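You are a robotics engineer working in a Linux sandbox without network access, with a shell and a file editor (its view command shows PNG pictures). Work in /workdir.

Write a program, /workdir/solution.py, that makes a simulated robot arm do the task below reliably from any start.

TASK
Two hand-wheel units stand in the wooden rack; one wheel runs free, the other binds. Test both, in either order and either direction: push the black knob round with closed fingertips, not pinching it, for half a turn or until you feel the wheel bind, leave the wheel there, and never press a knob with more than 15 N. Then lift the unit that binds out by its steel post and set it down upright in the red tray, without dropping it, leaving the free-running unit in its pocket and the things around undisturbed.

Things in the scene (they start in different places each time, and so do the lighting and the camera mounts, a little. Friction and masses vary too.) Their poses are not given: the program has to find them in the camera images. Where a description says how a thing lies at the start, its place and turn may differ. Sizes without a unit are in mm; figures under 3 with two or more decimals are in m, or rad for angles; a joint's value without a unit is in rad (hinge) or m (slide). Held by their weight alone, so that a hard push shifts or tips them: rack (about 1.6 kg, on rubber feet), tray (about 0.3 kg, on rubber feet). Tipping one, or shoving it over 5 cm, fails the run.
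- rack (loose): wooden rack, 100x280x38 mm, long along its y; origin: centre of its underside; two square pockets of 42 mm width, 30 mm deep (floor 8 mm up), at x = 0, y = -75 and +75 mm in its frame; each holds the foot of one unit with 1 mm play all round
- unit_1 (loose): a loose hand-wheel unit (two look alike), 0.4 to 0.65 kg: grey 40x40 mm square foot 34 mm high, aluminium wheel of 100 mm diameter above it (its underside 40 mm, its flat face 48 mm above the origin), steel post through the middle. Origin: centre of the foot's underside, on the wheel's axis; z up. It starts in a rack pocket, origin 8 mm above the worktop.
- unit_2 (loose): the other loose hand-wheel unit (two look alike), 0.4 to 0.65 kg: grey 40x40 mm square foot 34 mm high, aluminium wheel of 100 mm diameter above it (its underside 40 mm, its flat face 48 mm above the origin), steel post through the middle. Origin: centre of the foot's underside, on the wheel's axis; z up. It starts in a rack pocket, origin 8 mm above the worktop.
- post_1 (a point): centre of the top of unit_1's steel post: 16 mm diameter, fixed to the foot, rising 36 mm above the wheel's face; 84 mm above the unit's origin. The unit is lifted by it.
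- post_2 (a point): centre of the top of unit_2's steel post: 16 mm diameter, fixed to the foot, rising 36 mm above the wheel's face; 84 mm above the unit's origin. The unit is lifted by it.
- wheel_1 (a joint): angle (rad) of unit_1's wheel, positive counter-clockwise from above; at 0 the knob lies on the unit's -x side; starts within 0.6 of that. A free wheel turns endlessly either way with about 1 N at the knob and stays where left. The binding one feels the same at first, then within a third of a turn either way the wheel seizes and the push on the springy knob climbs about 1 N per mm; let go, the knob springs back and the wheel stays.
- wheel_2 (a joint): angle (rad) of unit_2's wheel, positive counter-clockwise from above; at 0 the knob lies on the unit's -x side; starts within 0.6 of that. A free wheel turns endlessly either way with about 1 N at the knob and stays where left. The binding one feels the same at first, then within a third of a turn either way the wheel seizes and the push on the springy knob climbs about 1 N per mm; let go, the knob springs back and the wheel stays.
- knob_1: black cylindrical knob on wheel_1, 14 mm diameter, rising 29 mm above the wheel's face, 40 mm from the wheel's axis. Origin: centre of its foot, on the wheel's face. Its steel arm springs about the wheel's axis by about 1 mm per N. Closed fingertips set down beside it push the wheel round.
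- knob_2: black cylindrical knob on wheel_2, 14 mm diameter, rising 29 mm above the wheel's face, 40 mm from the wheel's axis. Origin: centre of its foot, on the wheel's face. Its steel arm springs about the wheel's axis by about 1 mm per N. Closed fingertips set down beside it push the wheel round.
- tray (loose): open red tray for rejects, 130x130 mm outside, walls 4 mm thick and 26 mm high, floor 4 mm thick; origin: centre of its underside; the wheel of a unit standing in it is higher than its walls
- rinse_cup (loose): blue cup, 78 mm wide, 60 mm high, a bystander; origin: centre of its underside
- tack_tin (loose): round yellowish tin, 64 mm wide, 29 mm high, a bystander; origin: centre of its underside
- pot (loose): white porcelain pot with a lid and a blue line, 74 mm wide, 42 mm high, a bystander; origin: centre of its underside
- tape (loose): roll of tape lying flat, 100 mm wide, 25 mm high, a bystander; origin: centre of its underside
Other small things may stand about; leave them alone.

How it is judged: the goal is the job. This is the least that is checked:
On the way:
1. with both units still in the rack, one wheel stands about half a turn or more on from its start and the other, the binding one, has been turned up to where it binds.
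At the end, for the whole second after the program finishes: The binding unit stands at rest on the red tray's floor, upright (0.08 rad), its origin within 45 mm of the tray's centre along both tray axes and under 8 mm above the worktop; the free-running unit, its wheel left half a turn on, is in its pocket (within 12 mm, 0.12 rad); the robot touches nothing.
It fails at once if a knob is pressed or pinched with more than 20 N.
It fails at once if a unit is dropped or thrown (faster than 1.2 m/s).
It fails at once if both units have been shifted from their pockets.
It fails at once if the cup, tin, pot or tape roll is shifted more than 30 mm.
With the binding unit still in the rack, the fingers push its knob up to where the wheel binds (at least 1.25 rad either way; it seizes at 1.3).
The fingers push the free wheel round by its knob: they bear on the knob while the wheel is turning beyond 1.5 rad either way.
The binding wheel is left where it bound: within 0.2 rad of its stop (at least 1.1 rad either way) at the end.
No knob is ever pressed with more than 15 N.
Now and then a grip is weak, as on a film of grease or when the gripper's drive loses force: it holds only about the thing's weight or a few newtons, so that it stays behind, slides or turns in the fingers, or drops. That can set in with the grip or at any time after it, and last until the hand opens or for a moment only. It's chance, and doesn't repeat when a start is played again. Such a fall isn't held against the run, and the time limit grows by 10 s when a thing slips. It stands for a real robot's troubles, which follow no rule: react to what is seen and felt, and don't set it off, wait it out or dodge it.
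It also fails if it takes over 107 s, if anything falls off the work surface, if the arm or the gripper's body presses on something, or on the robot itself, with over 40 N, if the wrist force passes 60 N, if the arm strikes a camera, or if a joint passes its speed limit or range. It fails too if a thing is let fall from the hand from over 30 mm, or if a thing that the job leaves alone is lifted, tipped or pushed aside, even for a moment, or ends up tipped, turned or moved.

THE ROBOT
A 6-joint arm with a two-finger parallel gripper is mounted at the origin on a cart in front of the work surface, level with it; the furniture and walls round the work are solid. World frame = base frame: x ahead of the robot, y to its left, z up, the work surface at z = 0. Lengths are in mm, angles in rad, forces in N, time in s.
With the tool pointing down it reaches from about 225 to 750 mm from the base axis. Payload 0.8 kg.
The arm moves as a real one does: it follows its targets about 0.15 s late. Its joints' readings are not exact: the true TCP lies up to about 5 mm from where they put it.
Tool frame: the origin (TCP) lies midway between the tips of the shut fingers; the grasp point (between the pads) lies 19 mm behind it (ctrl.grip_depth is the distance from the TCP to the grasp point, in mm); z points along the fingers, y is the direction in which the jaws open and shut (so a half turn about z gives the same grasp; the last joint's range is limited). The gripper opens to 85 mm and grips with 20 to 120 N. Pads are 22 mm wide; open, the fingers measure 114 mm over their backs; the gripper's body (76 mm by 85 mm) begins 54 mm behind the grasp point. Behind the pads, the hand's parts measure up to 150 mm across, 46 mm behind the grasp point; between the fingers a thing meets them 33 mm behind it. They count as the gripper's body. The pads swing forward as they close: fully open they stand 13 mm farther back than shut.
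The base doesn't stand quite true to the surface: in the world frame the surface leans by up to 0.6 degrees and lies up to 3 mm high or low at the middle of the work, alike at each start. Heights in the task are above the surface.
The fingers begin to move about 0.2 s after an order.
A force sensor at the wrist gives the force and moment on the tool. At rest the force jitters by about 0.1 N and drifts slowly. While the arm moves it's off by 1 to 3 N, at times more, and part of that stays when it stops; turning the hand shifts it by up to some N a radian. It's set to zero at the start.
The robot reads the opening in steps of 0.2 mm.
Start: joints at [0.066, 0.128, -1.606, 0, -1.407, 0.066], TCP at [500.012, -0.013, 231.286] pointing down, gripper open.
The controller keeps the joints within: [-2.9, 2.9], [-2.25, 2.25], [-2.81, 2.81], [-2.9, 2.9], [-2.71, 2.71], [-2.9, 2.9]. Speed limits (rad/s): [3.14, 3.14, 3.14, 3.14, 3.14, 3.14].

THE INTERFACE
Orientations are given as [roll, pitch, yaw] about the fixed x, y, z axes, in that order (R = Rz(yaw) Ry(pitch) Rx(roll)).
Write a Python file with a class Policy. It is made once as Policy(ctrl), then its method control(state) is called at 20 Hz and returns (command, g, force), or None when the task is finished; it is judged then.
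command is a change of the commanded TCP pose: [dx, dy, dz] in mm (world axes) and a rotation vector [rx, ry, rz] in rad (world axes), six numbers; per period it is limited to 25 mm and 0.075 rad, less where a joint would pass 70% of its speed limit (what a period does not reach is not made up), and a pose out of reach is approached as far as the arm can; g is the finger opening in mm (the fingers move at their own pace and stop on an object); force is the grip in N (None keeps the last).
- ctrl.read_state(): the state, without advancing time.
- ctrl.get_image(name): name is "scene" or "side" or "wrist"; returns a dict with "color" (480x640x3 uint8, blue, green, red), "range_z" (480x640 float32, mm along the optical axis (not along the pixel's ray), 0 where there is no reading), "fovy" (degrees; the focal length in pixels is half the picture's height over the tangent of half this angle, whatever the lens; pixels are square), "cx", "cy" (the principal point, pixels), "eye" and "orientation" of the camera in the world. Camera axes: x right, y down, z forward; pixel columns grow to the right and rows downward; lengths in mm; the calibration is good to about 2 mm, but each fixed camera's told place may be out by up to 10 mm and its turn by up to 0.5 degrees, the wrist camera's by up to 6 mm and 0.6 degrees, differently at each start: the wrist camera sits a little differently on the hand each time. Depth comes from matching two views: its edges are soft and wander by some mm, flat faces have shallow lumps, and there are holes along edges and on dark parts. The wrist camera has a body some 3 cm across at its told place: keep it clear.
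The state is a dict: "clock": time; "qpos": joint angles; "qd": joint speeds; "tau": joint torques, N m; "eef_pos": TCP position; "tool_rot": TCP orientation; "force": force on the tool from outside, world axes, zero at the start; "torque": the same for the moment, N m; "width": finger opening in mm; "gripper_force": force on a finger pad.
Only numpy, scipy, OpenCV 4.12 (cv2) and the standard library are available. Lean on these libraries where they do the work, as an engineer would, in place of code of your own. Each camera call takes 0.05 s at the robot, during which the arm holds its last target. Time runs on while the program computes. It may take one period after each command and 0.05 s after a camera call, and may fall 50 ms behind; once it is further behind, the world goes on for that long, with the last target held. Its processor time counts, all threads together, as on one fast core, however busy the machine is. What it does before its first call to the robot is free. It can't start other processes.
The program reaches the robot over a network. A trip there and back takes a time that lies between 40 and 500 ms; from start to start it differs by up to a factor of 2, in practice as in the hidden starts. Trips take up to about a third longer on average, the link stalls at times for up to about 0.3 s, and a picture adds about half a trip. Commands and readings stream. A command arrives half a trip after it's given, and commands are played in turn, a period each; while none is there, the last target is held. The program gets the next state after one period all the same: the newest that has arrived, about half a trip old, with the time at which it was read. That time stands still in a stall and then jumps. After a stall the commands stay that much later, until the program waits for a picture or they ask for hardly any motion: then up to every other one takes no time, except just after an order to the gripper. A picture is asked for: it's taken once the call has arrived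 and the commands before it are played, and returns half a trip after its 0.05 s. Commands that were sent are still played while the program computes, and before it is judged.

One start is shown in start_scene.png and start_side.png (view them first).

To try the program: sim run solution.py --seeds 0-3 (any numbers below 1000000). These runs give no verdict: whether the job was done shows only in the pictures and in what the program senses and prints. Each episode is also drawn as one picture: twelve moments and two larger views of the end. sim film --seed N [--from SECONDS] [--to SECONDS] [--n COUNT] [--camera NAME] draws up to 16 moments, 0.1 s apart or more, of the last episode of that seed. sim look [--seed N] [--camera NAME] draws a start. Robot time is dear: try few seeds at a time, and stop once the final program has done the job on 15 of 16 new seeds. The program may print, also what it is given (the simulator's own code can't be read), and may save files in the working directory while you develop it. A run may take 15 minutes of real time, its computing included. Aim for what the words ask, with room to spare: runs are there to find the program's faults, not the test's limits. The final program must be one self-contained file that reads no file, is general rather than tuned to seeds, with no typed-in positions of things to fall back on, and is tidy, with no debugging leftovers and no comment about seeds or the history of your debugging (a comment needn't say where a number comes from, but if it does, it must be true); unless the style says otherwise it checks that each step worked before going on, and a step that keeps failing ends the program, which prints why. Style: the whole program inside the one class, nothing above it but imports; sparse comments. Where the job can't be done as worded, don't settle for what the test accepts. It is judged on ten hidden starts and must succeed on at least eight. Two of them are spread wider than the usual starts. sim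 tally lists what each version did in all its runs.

View /workdir/start_scene.png

View /workdir/start_side.png

```bash
cd /workdir; ls -la; sim --help; sim run --help; sim look --help; sim film --help; nproc; python3 -c "import numpy,scipy,cv2;print(numpy.__version__,scipy.__version__,cv2.__version__)"; python3 -c "import matplotlib"
```

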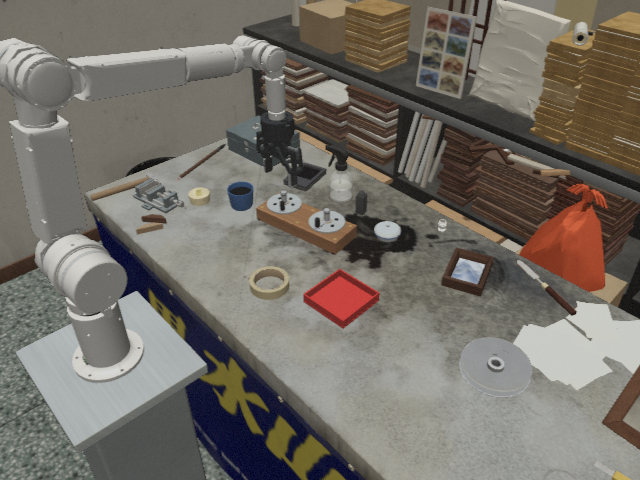

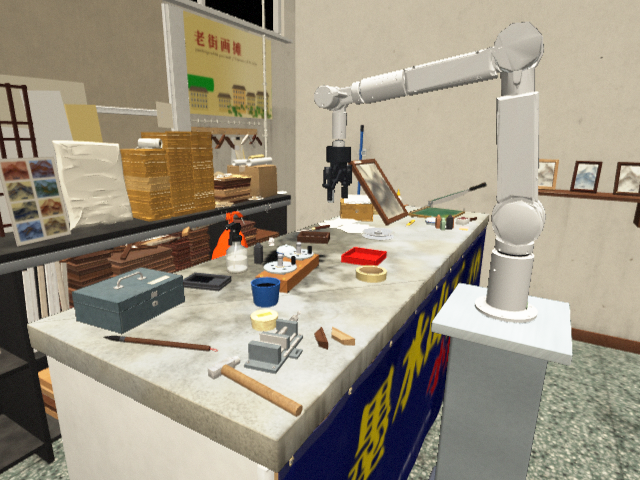

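```text
total 1024
drwxr-xr-x  3 agent agent   4096 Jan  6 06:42 .
drwxr-xr-x 23 root  root    4096 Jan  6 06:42 ..
drwxr-xr-x  2 agent agent   4096 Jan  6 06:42 pics
-rw-r--r--  1 agent agent 511515 Jan  1  1970 start_scene.png
-rw-r--r--  1 agent agent 521012 Jan  1  1970 start_side.png
usage: sim [-h] {run,look,film,tally} ...

positional arguments:
  {run,look,film,tally}

options:
  -h, --help            show this help message and exit
usage: sim run [-h] [--seeds SEEDS] [--film] program

positional arguments:
  program

options:
  -h, --help     show this help message and exit
  --seeds SEEDS
  --film
usage: sim look [-h] [--seed SEED] [--camera CAMERA]

options:
  -h, --help       show this help message and exit
  --seed SEED
  --camera CAMERA
usage: sim film [-h] [--seed SEED] [--from START] [--to STOP] [--n N]
                [--camera CAMERA]

options:
  -h, --help       show this help message and exit
  --seed SEED
  --from START
  --to STOP
  --n N
  --camera CAMERA
4
2.3.5 1.16.1 4.12.0
Traceback (most recent call last):
  File "<string>", line 1, in <module>
    import matplotlib
ModuleNotFoundError: No module named 'matplotlib'
```

```bash
cd /workdir; sim look --seed 0 --camera wrist; for s in 1 2 3 4 5 6; do sim look --seed $s --camera scene; sim look --seed $s --camera wrist; done; ls pics; sim tally
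```

```text
picture: /workdir/pics/look_1.png
picture: /workdir/pics/look_2.png
picture: /workdir/pics/look_3.png
picture: /workdir/pics/look_4.png
picture: /workdir/pics/look_5.png
picture: /workdir/pics/look_6.png
picture: /workdir/pics/look_7.png
picture: /workdir/pics/look_8.png
picture: /workdir/pics/look_9.png
picture: /workdir/pics/look_10.png
picture: /workdir/pics/look_11.png
picture: /workdir/pics/look_12.png
picture: /workdir/pics/look_13.png
look_1.png
look_10.png
look_11.png
look_12.png
look_13.png
look_2.png
look_3.png
look_4.png
look_5.png
look_6.png
look_7.png
look_8.png
look_9.png
no runs yet
```

```bash
cd /workdir; python3 -c "
import cv2,numpy as np
I=[cv2.imread(f'pics/look_{i}.png') for i in range(1,14)]
print(I[0].shape)
cv2.imwrite('a.png',np.vstack([np.hstack(I[1:7:2]),np.hstack(I[7::2])]))
cv2.imwrite('b.png',np.vstack([np.hstack(I[2:7:2]),np.hstack(I[8::2])]))
"
```

View /workdir/a.png

View /workdir/b.png

```text
(480, 640, 3)
```

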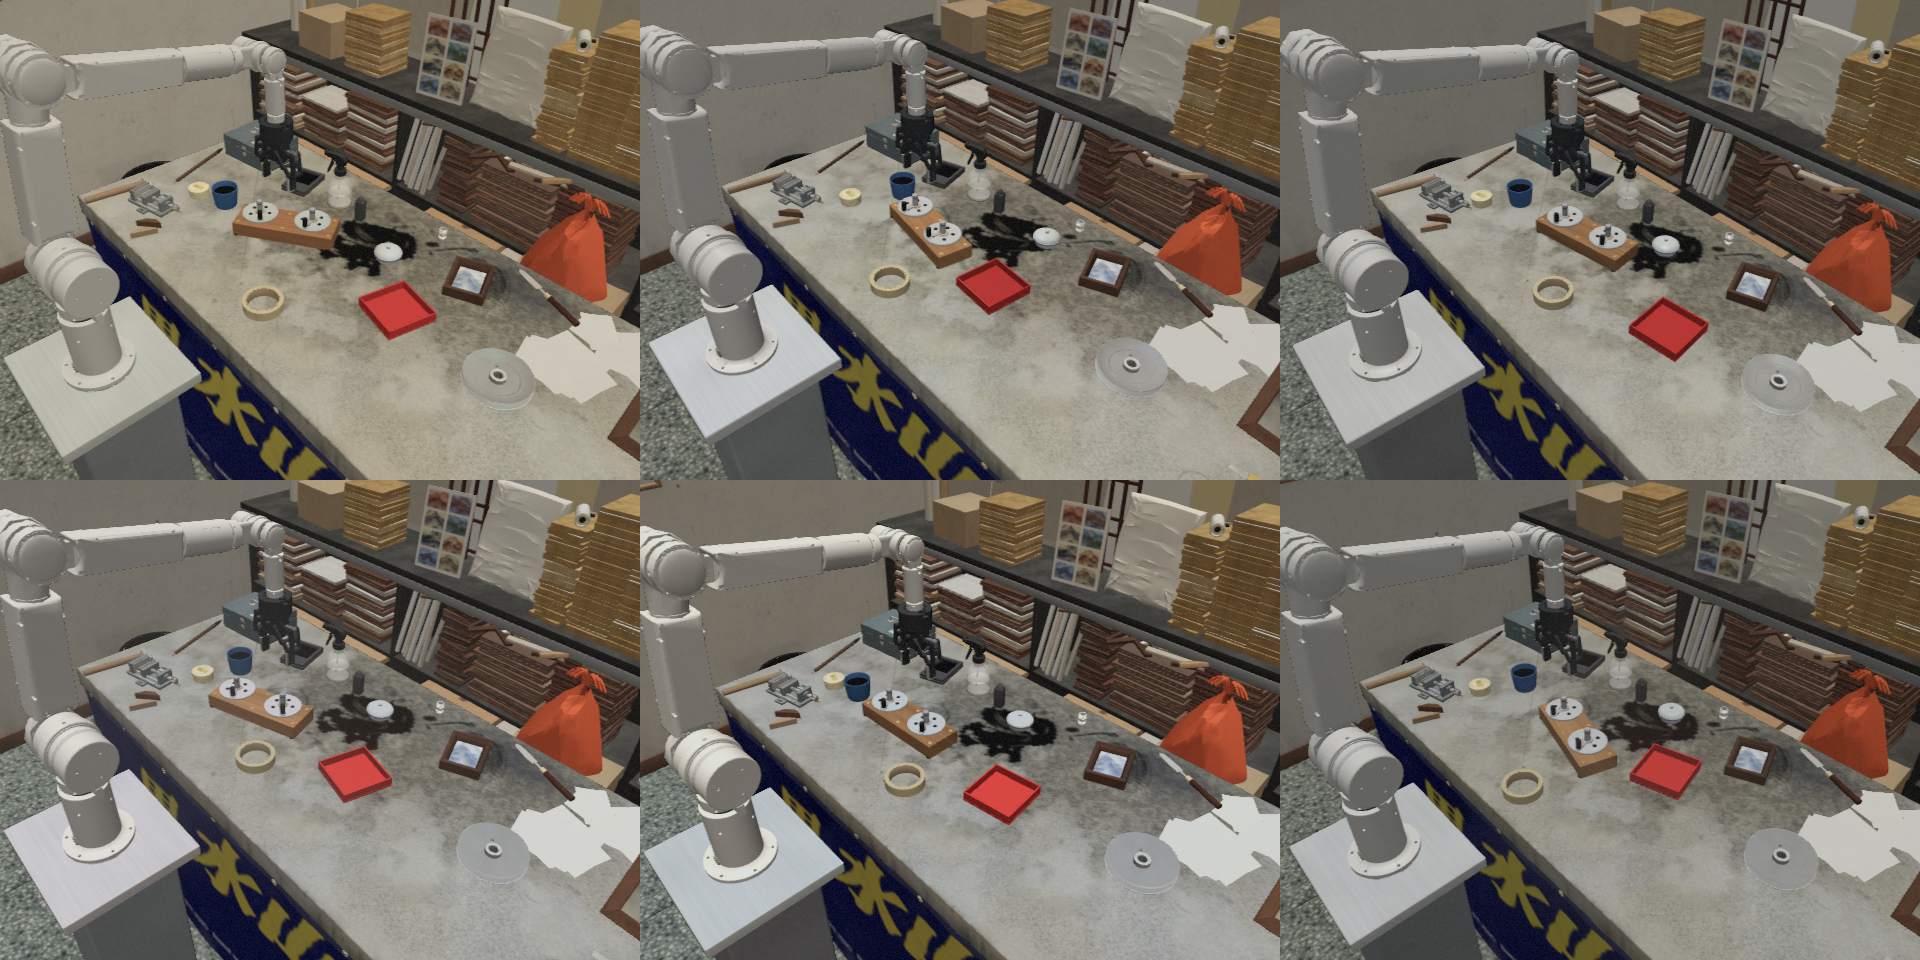

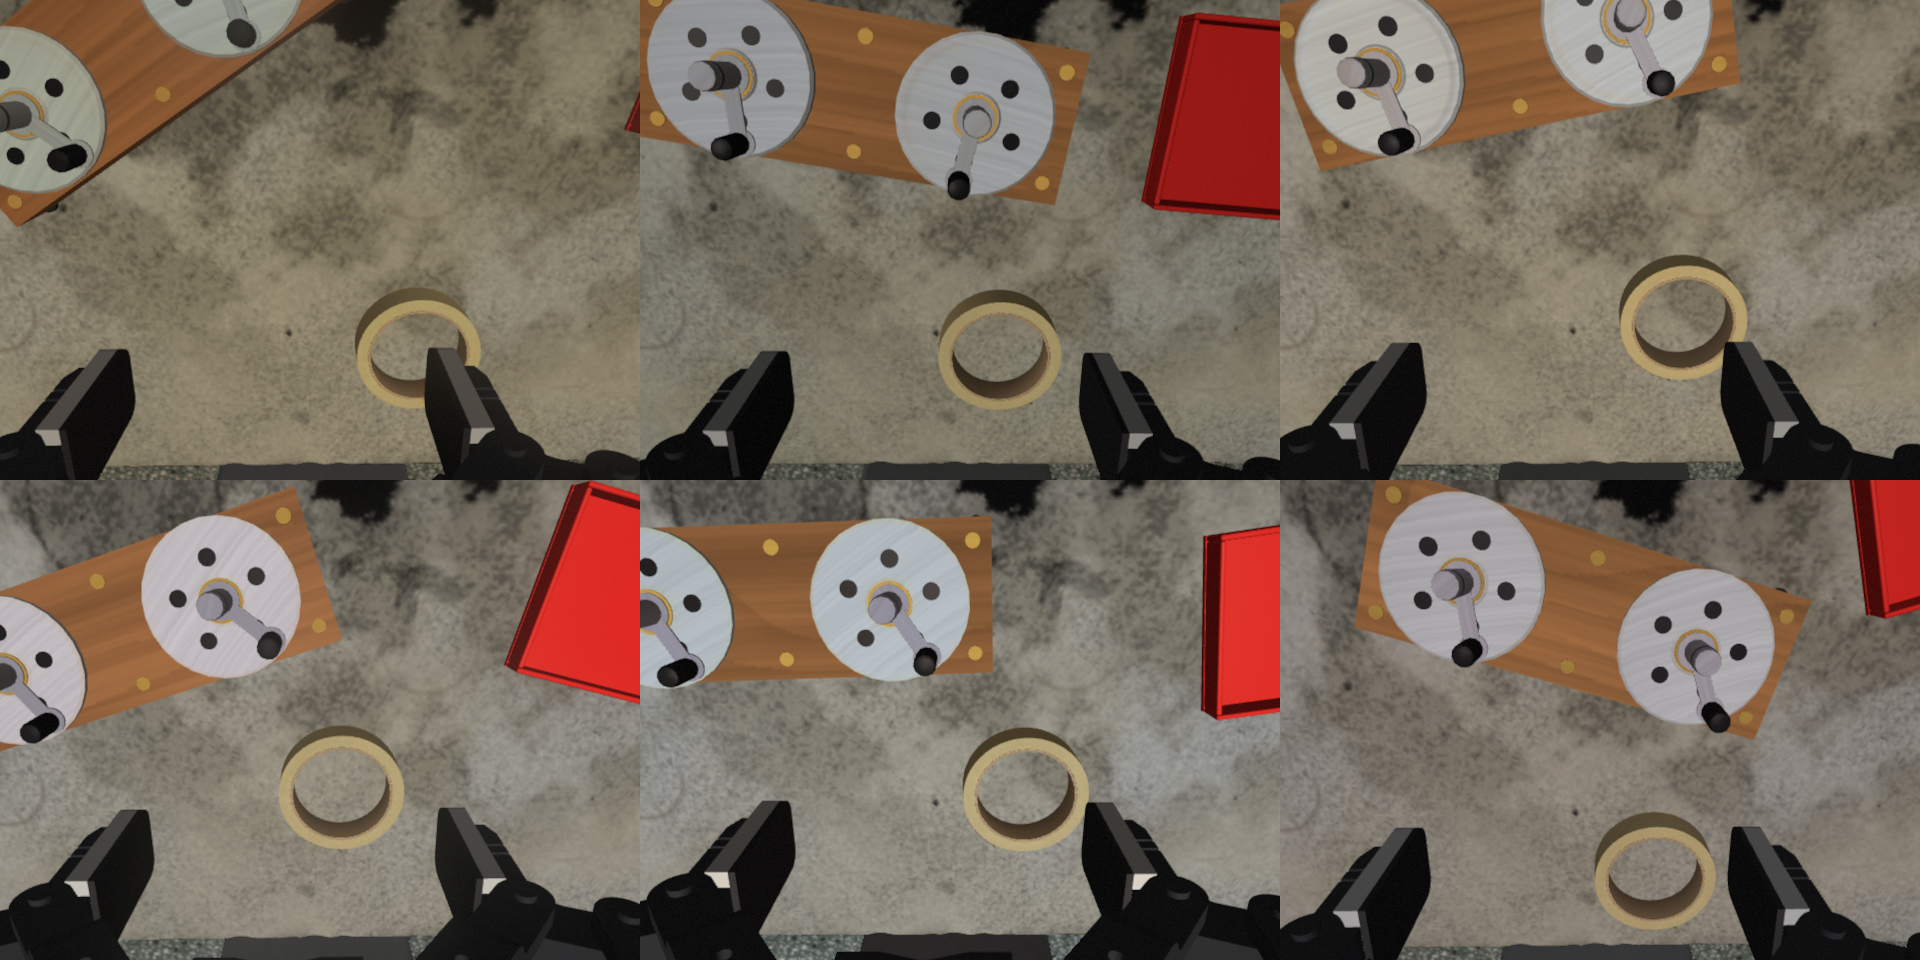

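```bash
cd /workdir; mkdir -p data; cat > probe.py <<'E'
import numpy as np, pickle, time, os
from scipy.spatial.transform import Rotation as Rot
class Policy:
    def __init__(s,ctrl):
        s.c=ctrl; s.log=[]; s.im=[]; s.g=85; s.gen=s.main()
    def control(s,st):
        s.st=st
        try: c=next(s.gen)
        except StopIteration:
            pickle.dump((s.log,s.im),open(f'data/probe_{len(os.listdir("data"))}.pkl','wb')); return None
        s.log.append((st,c,s.g))
        return c,s.g,40
    def snap(s,n):
        t=s.c.read_state()['clock']
        im=s.c.get_image(n); st=s.c.read_state(); s.im.append((n,im,st)); print(n,t,st['clock'],im['eye'],im['orientation'],im['fovy'],im['cx'],im['cy'],st['eef_pos'],st['tool_rot'],st['width'])
    def mv(s,d,n,w=12):
        u=np.linspace(0,1,n+1); u=np.diff(u*u*(3-2*u))
        for k in u: yield np.array(d,float)*k
        for i in range(w): yield np.zeros(6)
    def main(s):
        print(s.st, s.c.grip_depth)
        for n in('scene','side','wrist'): s.snap(n)
        s.g=0
        yield from s.mv([40,80,0,0,0,0],20); s.snap('wrist')
        yield from s.mv([0,0,-70,0,0,0],20); s.snap('wrist')
        yield from s.mv([0,0,0,0,0,1.5],35); s.snap('wrist')
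        yield from s.mv([0,0,0,0,0,-3],65); s.snap('wrist')
        s.g=40
        yield from s.mv([20,0,0,0,0,0],30); s.snap('wrist')
E
sim run probe.py --seeds 1-3
```

```text
seed 1: ran (16.14 s)
  peaks (forces smoothed over 0.04 s; joint_speed as a share of its limit): {'wrist_N': 0.39, 'joint_speed': 0.42}
  printed:
    {'clock': 0.0, 'qpos': array([ 6.57120012e-02,  1.28632943e-01, -1.60642338e+00,  1.23467354e-04,
           -1.40698029e+00,  6.59146224e-02]), 'qd': array([-0.00058886,  0.00074265, -0.00281829, -0.00019975,  0.00419092,
            0.00286809]), 'tau': array([ -0.05673436, -15.57012896,  13.90053966,  -0.56254981,
             0.01997838,   0.03903241]), 'eef_pos': array([4.99998671e+02, 2.92105601e-02, 2.31054169e+02]), 'tool_rot': array([-3.14150026e+00,  4.50997463e-04, -2.27625578e-05]), 'force': array([0., 0., 0.]), 'torque': array([0.01191325, 0.00794171, 0.00448904]), 'gripper_force': 0.0, 'width': 85.4} 18.700000000000003
    scene 0.0 0.275 [-215.95204783 -946.74247852  946.77591329] [-2.18639812  0.00412621 -0.72004715] 44.49145688758965 313.83906938788925 231.58566879184193 [4.99978752e+02 4.86158977e-02 2.31070734e+02] [-3.14148259e+00  4.86294089e-04  4.71948270e-05] 85.4
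    side 0.275 0.6167 [ -73.09703878 1072.79711564  441.198987  ] [-1.8521527   0.01548243 -2.63733643] 61.97450230303324 320.657135906271 244.2201376161372 [5.00010269e+02 4.24761441e-02 2.31074508e+02] [-3.14146156e+00  4.12285081e-04 -2.27951186e-05] 85.4
    wrist 0.6167 0.9667 [579.09821977  -8.17744724 374.13444576] [ 2.81983685e+00 -2.46837157e-04 -1.57145266e+00] 50.62222049966206 319.162610650501 242.0196905327091 [5.00005161e+02 1.54845795e-02 2.31070551e+02] [-3.14149960e+00  4.28526400e-04 -4.85227111e-05] 85.4
    wrist 2.6333 3.125 [619.01382957  71.62027401 374.42056118] [ 2.82026875e+00 -2.13525738e-04 -1.57178130e+00] 50.62222049966206 319.162610650501 242.0196905327091 [540.00130123  79.94942243 231.30873877] [ 3.14156765e+00 -2.41583940e-05 -1.07175872e-04] 0.0
    wrist 4.7083 5.125 [619.06548601  71.79822746 304.59881346] [ 2.82059219e+00 -3.32063678e-04 -1.57144204e+00] 50.62222049966206 319.162610650501 242.0196905327091 [540.01593619  79.979321   161.31542586] [ 3.14154938e+00 -4.59488862e-05  2.60531267e-05] 0.0
    wrist 7.4833 7.8667 [553.77657336 158.24387593 304.37770647] [ 2.82021774e+00 -3.52585729e-04 -7.14223557e-02] 50.62222049966206 319.162610650501 242.0196905327091 [540.02838845  79.96759122 161.30919788] [3.14156234e+00 4.38026280e-05 1.50004521e+00] 0.0
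    wrist 11.7417 12.1833 [537.43439724   0.57276244 304.38464891] [ 2.82030497e+00 -3.74599204e-04 -3.07142271e+00] 50.62222049966206 319.162610650501 242.0196905327091 [540.01812002  79.97572646 161.30029896] [-3.14155170e+00  5.33511865e-06 -1.50002381e+00] 0.0
    wrist 14.2917 14.7167 [557.42336401   0.57317314 304.39927996] [ 2.82030031e+00 -3.45624670e-04 -3.07140175e+00] 50.62222049966206 319.162610650501 242.0196905327091 [560.00207879  79.97585819 161.29886944] [ 3.14158820e+00 -4.67773751e-05 -1.49993746e+00] 40.016
seed 2: ran (15.12 s)
  peaks (forces smoothed over 0.04 s; joint_speed as a share of its limit): {'wrist_N': 0.38, 'joint_speed': 0.42}
  printed:
    {'clock': 0.0, 'qpos': array([ 6.57519337e-02,  1.28633959e-01, -1.60640430e+00,  1.50231602e-04,
           -1.40701257e+00,  6.59384237e-02]), 'qd': array([-0.00100297, -0.00133064,  0.00212909,  0.00113658,  0.00258188,
           -0.00247112]), 'tau': array([ -0.06566023, -15.60702251,  13.87818892,  -0.56959985,
            -0.02247427,  -0.03009252]), 'eef_pos': array([4.99995379e+02, 5.69711034e-02, 2.31061141e+02]), 'tool_rot': array([-3.14147486e+00,  4.66916175e-04, -1.09917149e-05]), 'force': array([0., 0., 0.]), 'torque': array([-0.00018288,  0.00173073,  0.00130514]), 'gripper_force': 0.0, 'width': 85.4} 18.700000000000003
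    scene 0.0 0.2583 [-239.83596385 -963.4178591   952.28037549] [-2.19259939e+00 -4.88991260e-04 -7.14597997e-01] 44.49145688758965 313.83906938788925 231.58566879184193 [5.00007403e+02 3.61940232e-02 2.31086427e+02] [-3.14147469e+00  3.89841181e-04  2.10711273e-05] 85.4
    side 0.2583 0.525 [ -66.88489997 1070.24217445  437.01208669] [-1.83866906  0.03745583 -2.61106226] 61.97450230303324 320.657135906271 244.2201376161372 [4.99990383e+02 1.18895117e-02 2.31068081e+02] [-3.14152257e+00  4.53201050e-04 -6.09931773e-05] 85.4
    wrist 0.525 0.7667 [579.1012034   -8.19435989 374.13811639] [ 2.81983673e+00 -2.46702549e-04 -1.57145273e+00] 50.62222049966206 319.162610650501 242.0196905327091 [5.00000533e+02 5.51834184e-02 2.31045239e+02] [-3.14146327e+00  4.42634313e-04  4.14831353e-05] 85.4
    wrist 2.4 2.6667 [619.01432365  71.6076427  374.42722747] [ 2.82027345e+00 -2.12520342e-04 -1.57177293e+00] 50.62222049966206 319.162610650501 242.0196905327091 [539.98064987  79.91261549 231.31042515] [ 3.14155341e+00  2.11570143e-05 -1.46716156e-04] 0.0
    wrist 4.2833 4.525 [619.07072859  71.78329935 304.56800395] [ 2.82054025e+00 -3.43757109e-04 -1.57143835e+00] 50.62222049966206 319.162610650501 242.0196905327091 [540.04110337  79.99924247 161.35422601] [-3.14159245e+00 -1.02685359e-04  1.16625888e-05] 0.0
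    wrist 6.9083 7.1583 [553.79444859 158.24677074 304.38415891] [ 2.82021909e+00 -3.57805943e-04 -7.14397761e-02] 50.62222049966206 319.162610650501 242.0196905327091 [539.99759687  79.98440387 161.27310454] [-3.14152508e+00  3.81244858e-05  1.50001923e+00] 0.0
    wrist 11.05 11.3583 [537.4178289    0.56977354 304.39087352] [ 2.82030437e+00 -3.69387446e-04 -3.07141392e+00] 50.62222049966206 319.162610650501 242.0196905327091 [540.03085044  80.00127718 161.33124745] [-3.14150021e+00 -3.82085065e-05 -1.49993626e+00] 0.0
    wrist 13.4667 13.7333 [557.40475997   0.56842784 304.40520335] [ 2.82030058e+00 -3.42943900e-04 -3.07140169e+00] 50.62222049966206 319.162610650501 242.0196905327091 [560.01728454  79.98960812 161.30759256] [-3.14153776e+00 -2.40941839e-06 -1.49996336e+00] 40.016
seed 3: ran (15.84 s)
  peaks (forces smoothed over 0.04 s; joint_speed as a share of its limit): {'wrist_N': 0.39, 'joint_speed': 0.42}
  printed:
    {'clock': 0.0, 'qpos': array([ 6.57231597e-02,  1.28628620e-01, -1.60643393e+00,  1.46860091e-04,
           -1.40694036e+00,  6.58989902e-02]), 'qd': array([-1.54983936e-03,  1.81643913e-03,  3.80806143e-04,  1.79760059e-03,
           -8.62564003e-05, -1.69130238e-03]), 'tau': array([-1.00690766e-01, -1.56690074e+01,  1.38687597e+01, -5.22643601e-01,
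           -2.72373853e-03, -5.94568003e-03]), 'eef_pos': array([5.00006200e+02, 4.22866910e-02, 2.31050542e+02]), 'tool_rot': array([-3.14147502e+00,  4.18883085e-04,  2.08444064e-07]), 'force': array([0., 0., 0.]), 'torque': array([-0.00937864,  0.00146895,  0.00714957]), 'gripper_force': 0.0, 'width': 85.4} 18.700000000000003
    scene 0.0 0.25 [-229.0106961  -950.87540206  957.00264006] [-2.19070037 -0.02338628 -0.68729935] 44.49145688758965 313.83906938788925 231.58566879184193 [5.00009635e+02 4.83847660e-02 2.31066330e+02] [-3.14145342e+00  4.27339648e-04 -2.96732022e-05] 85.4
    side 0.25 0.575 [ -91.22286698 1069.59297297  434.24835187] [-1.84106036 -0.01964406 -2.59019176] 61.97450230303324 320.657135906271 244.2201376161372 [5.00002933e+02 2.85280540e-02 2.31063031e+02] [-3.14147421e+00  4.02195527e-04 -3.48465611e-05] 85.4
    wrist 0.575 0.9667 [579.09872622  -8.18167134 374.13441   ] [ 2.81983671e+00 -2.46701800e-04 -1.57145272e+00] 50.62222049966206 319.162610650501 242.0196905327091 [5.00002486e+02 5.67635844e-02 2.31060469e+02] [-3.14148143e+00  4.68914005e-04 -6.83460412e-06] 85.4
    wrist 2.5417 2.9417 [619.01520924  71.64342519 374.41866607] [ 2.82027011e+00 -2.34363783e-04 -1.57172792e+00] 50.62222049966206 319.162610650501 242.0196905327091 [539.99830933  79.89979532 231.29988379] [ 3.14155878e+00  2.54319273e-06 -1.64387404e-04] 0.0
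    wrist 4.5417 4.9667 [619.069627    71.79412149 304.52247545] [ 2.82047591e+00 -3.57691598e-04 -1.57143989e+00] 50.62222049966206 319.162610650501 242.0196905327091 [540.03863997  79.96629656 161.31509025] [ 3.14157184e+00 -4.41488526e-05 -5.08872856e-05] 0.0
    wrist 7.3167 7.6833 [553.77920625 158.24353076 304.38452977] [ 2.82022024e+00 -3.64674204e-04 -7.14091877e-02] 50.62222049966206 319.162610650501 242.0196905327091 [540.02078033  79.99619352 161.26299238] [-3.14158996e+00  5.61017452e-05  1.50007166e+00] 0.0
    wrist 11.5417 11.9333 [537.42964634   0.57106799 304.39116959] [ 2.82030423e+00 -3.62290759e-04 -3.07142232e+00] 50.62222049966206 319.162610650501 242.0196905327091 [540.05182466  79.99537133 161.30164799] [-3.14145712e+00 -1.42588609e-05 -1.50000110e+00] 0.0
    wrist 13.9917 14.45 [557.41587846   0.5705144  304.40343539] [ 2.82030085e+00 -3.40880587e-04 -3.07140406e+00] 50.62222049966206 319.162610650501 242.0196905327091 [560.02139841  79.97943097 161.2965043 ] [-3.14155714e+00 -1.49306444e-05 -1.49999498e+00] 40.016
seed 1 drawn, picture: /workdir/pics/film_3_1.png
seed 2 drawn, picture: /workdir/pics/film_3_2.png
seed 3 drawn, picture: /workdir/pics/film_3_3.png
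3 run
```

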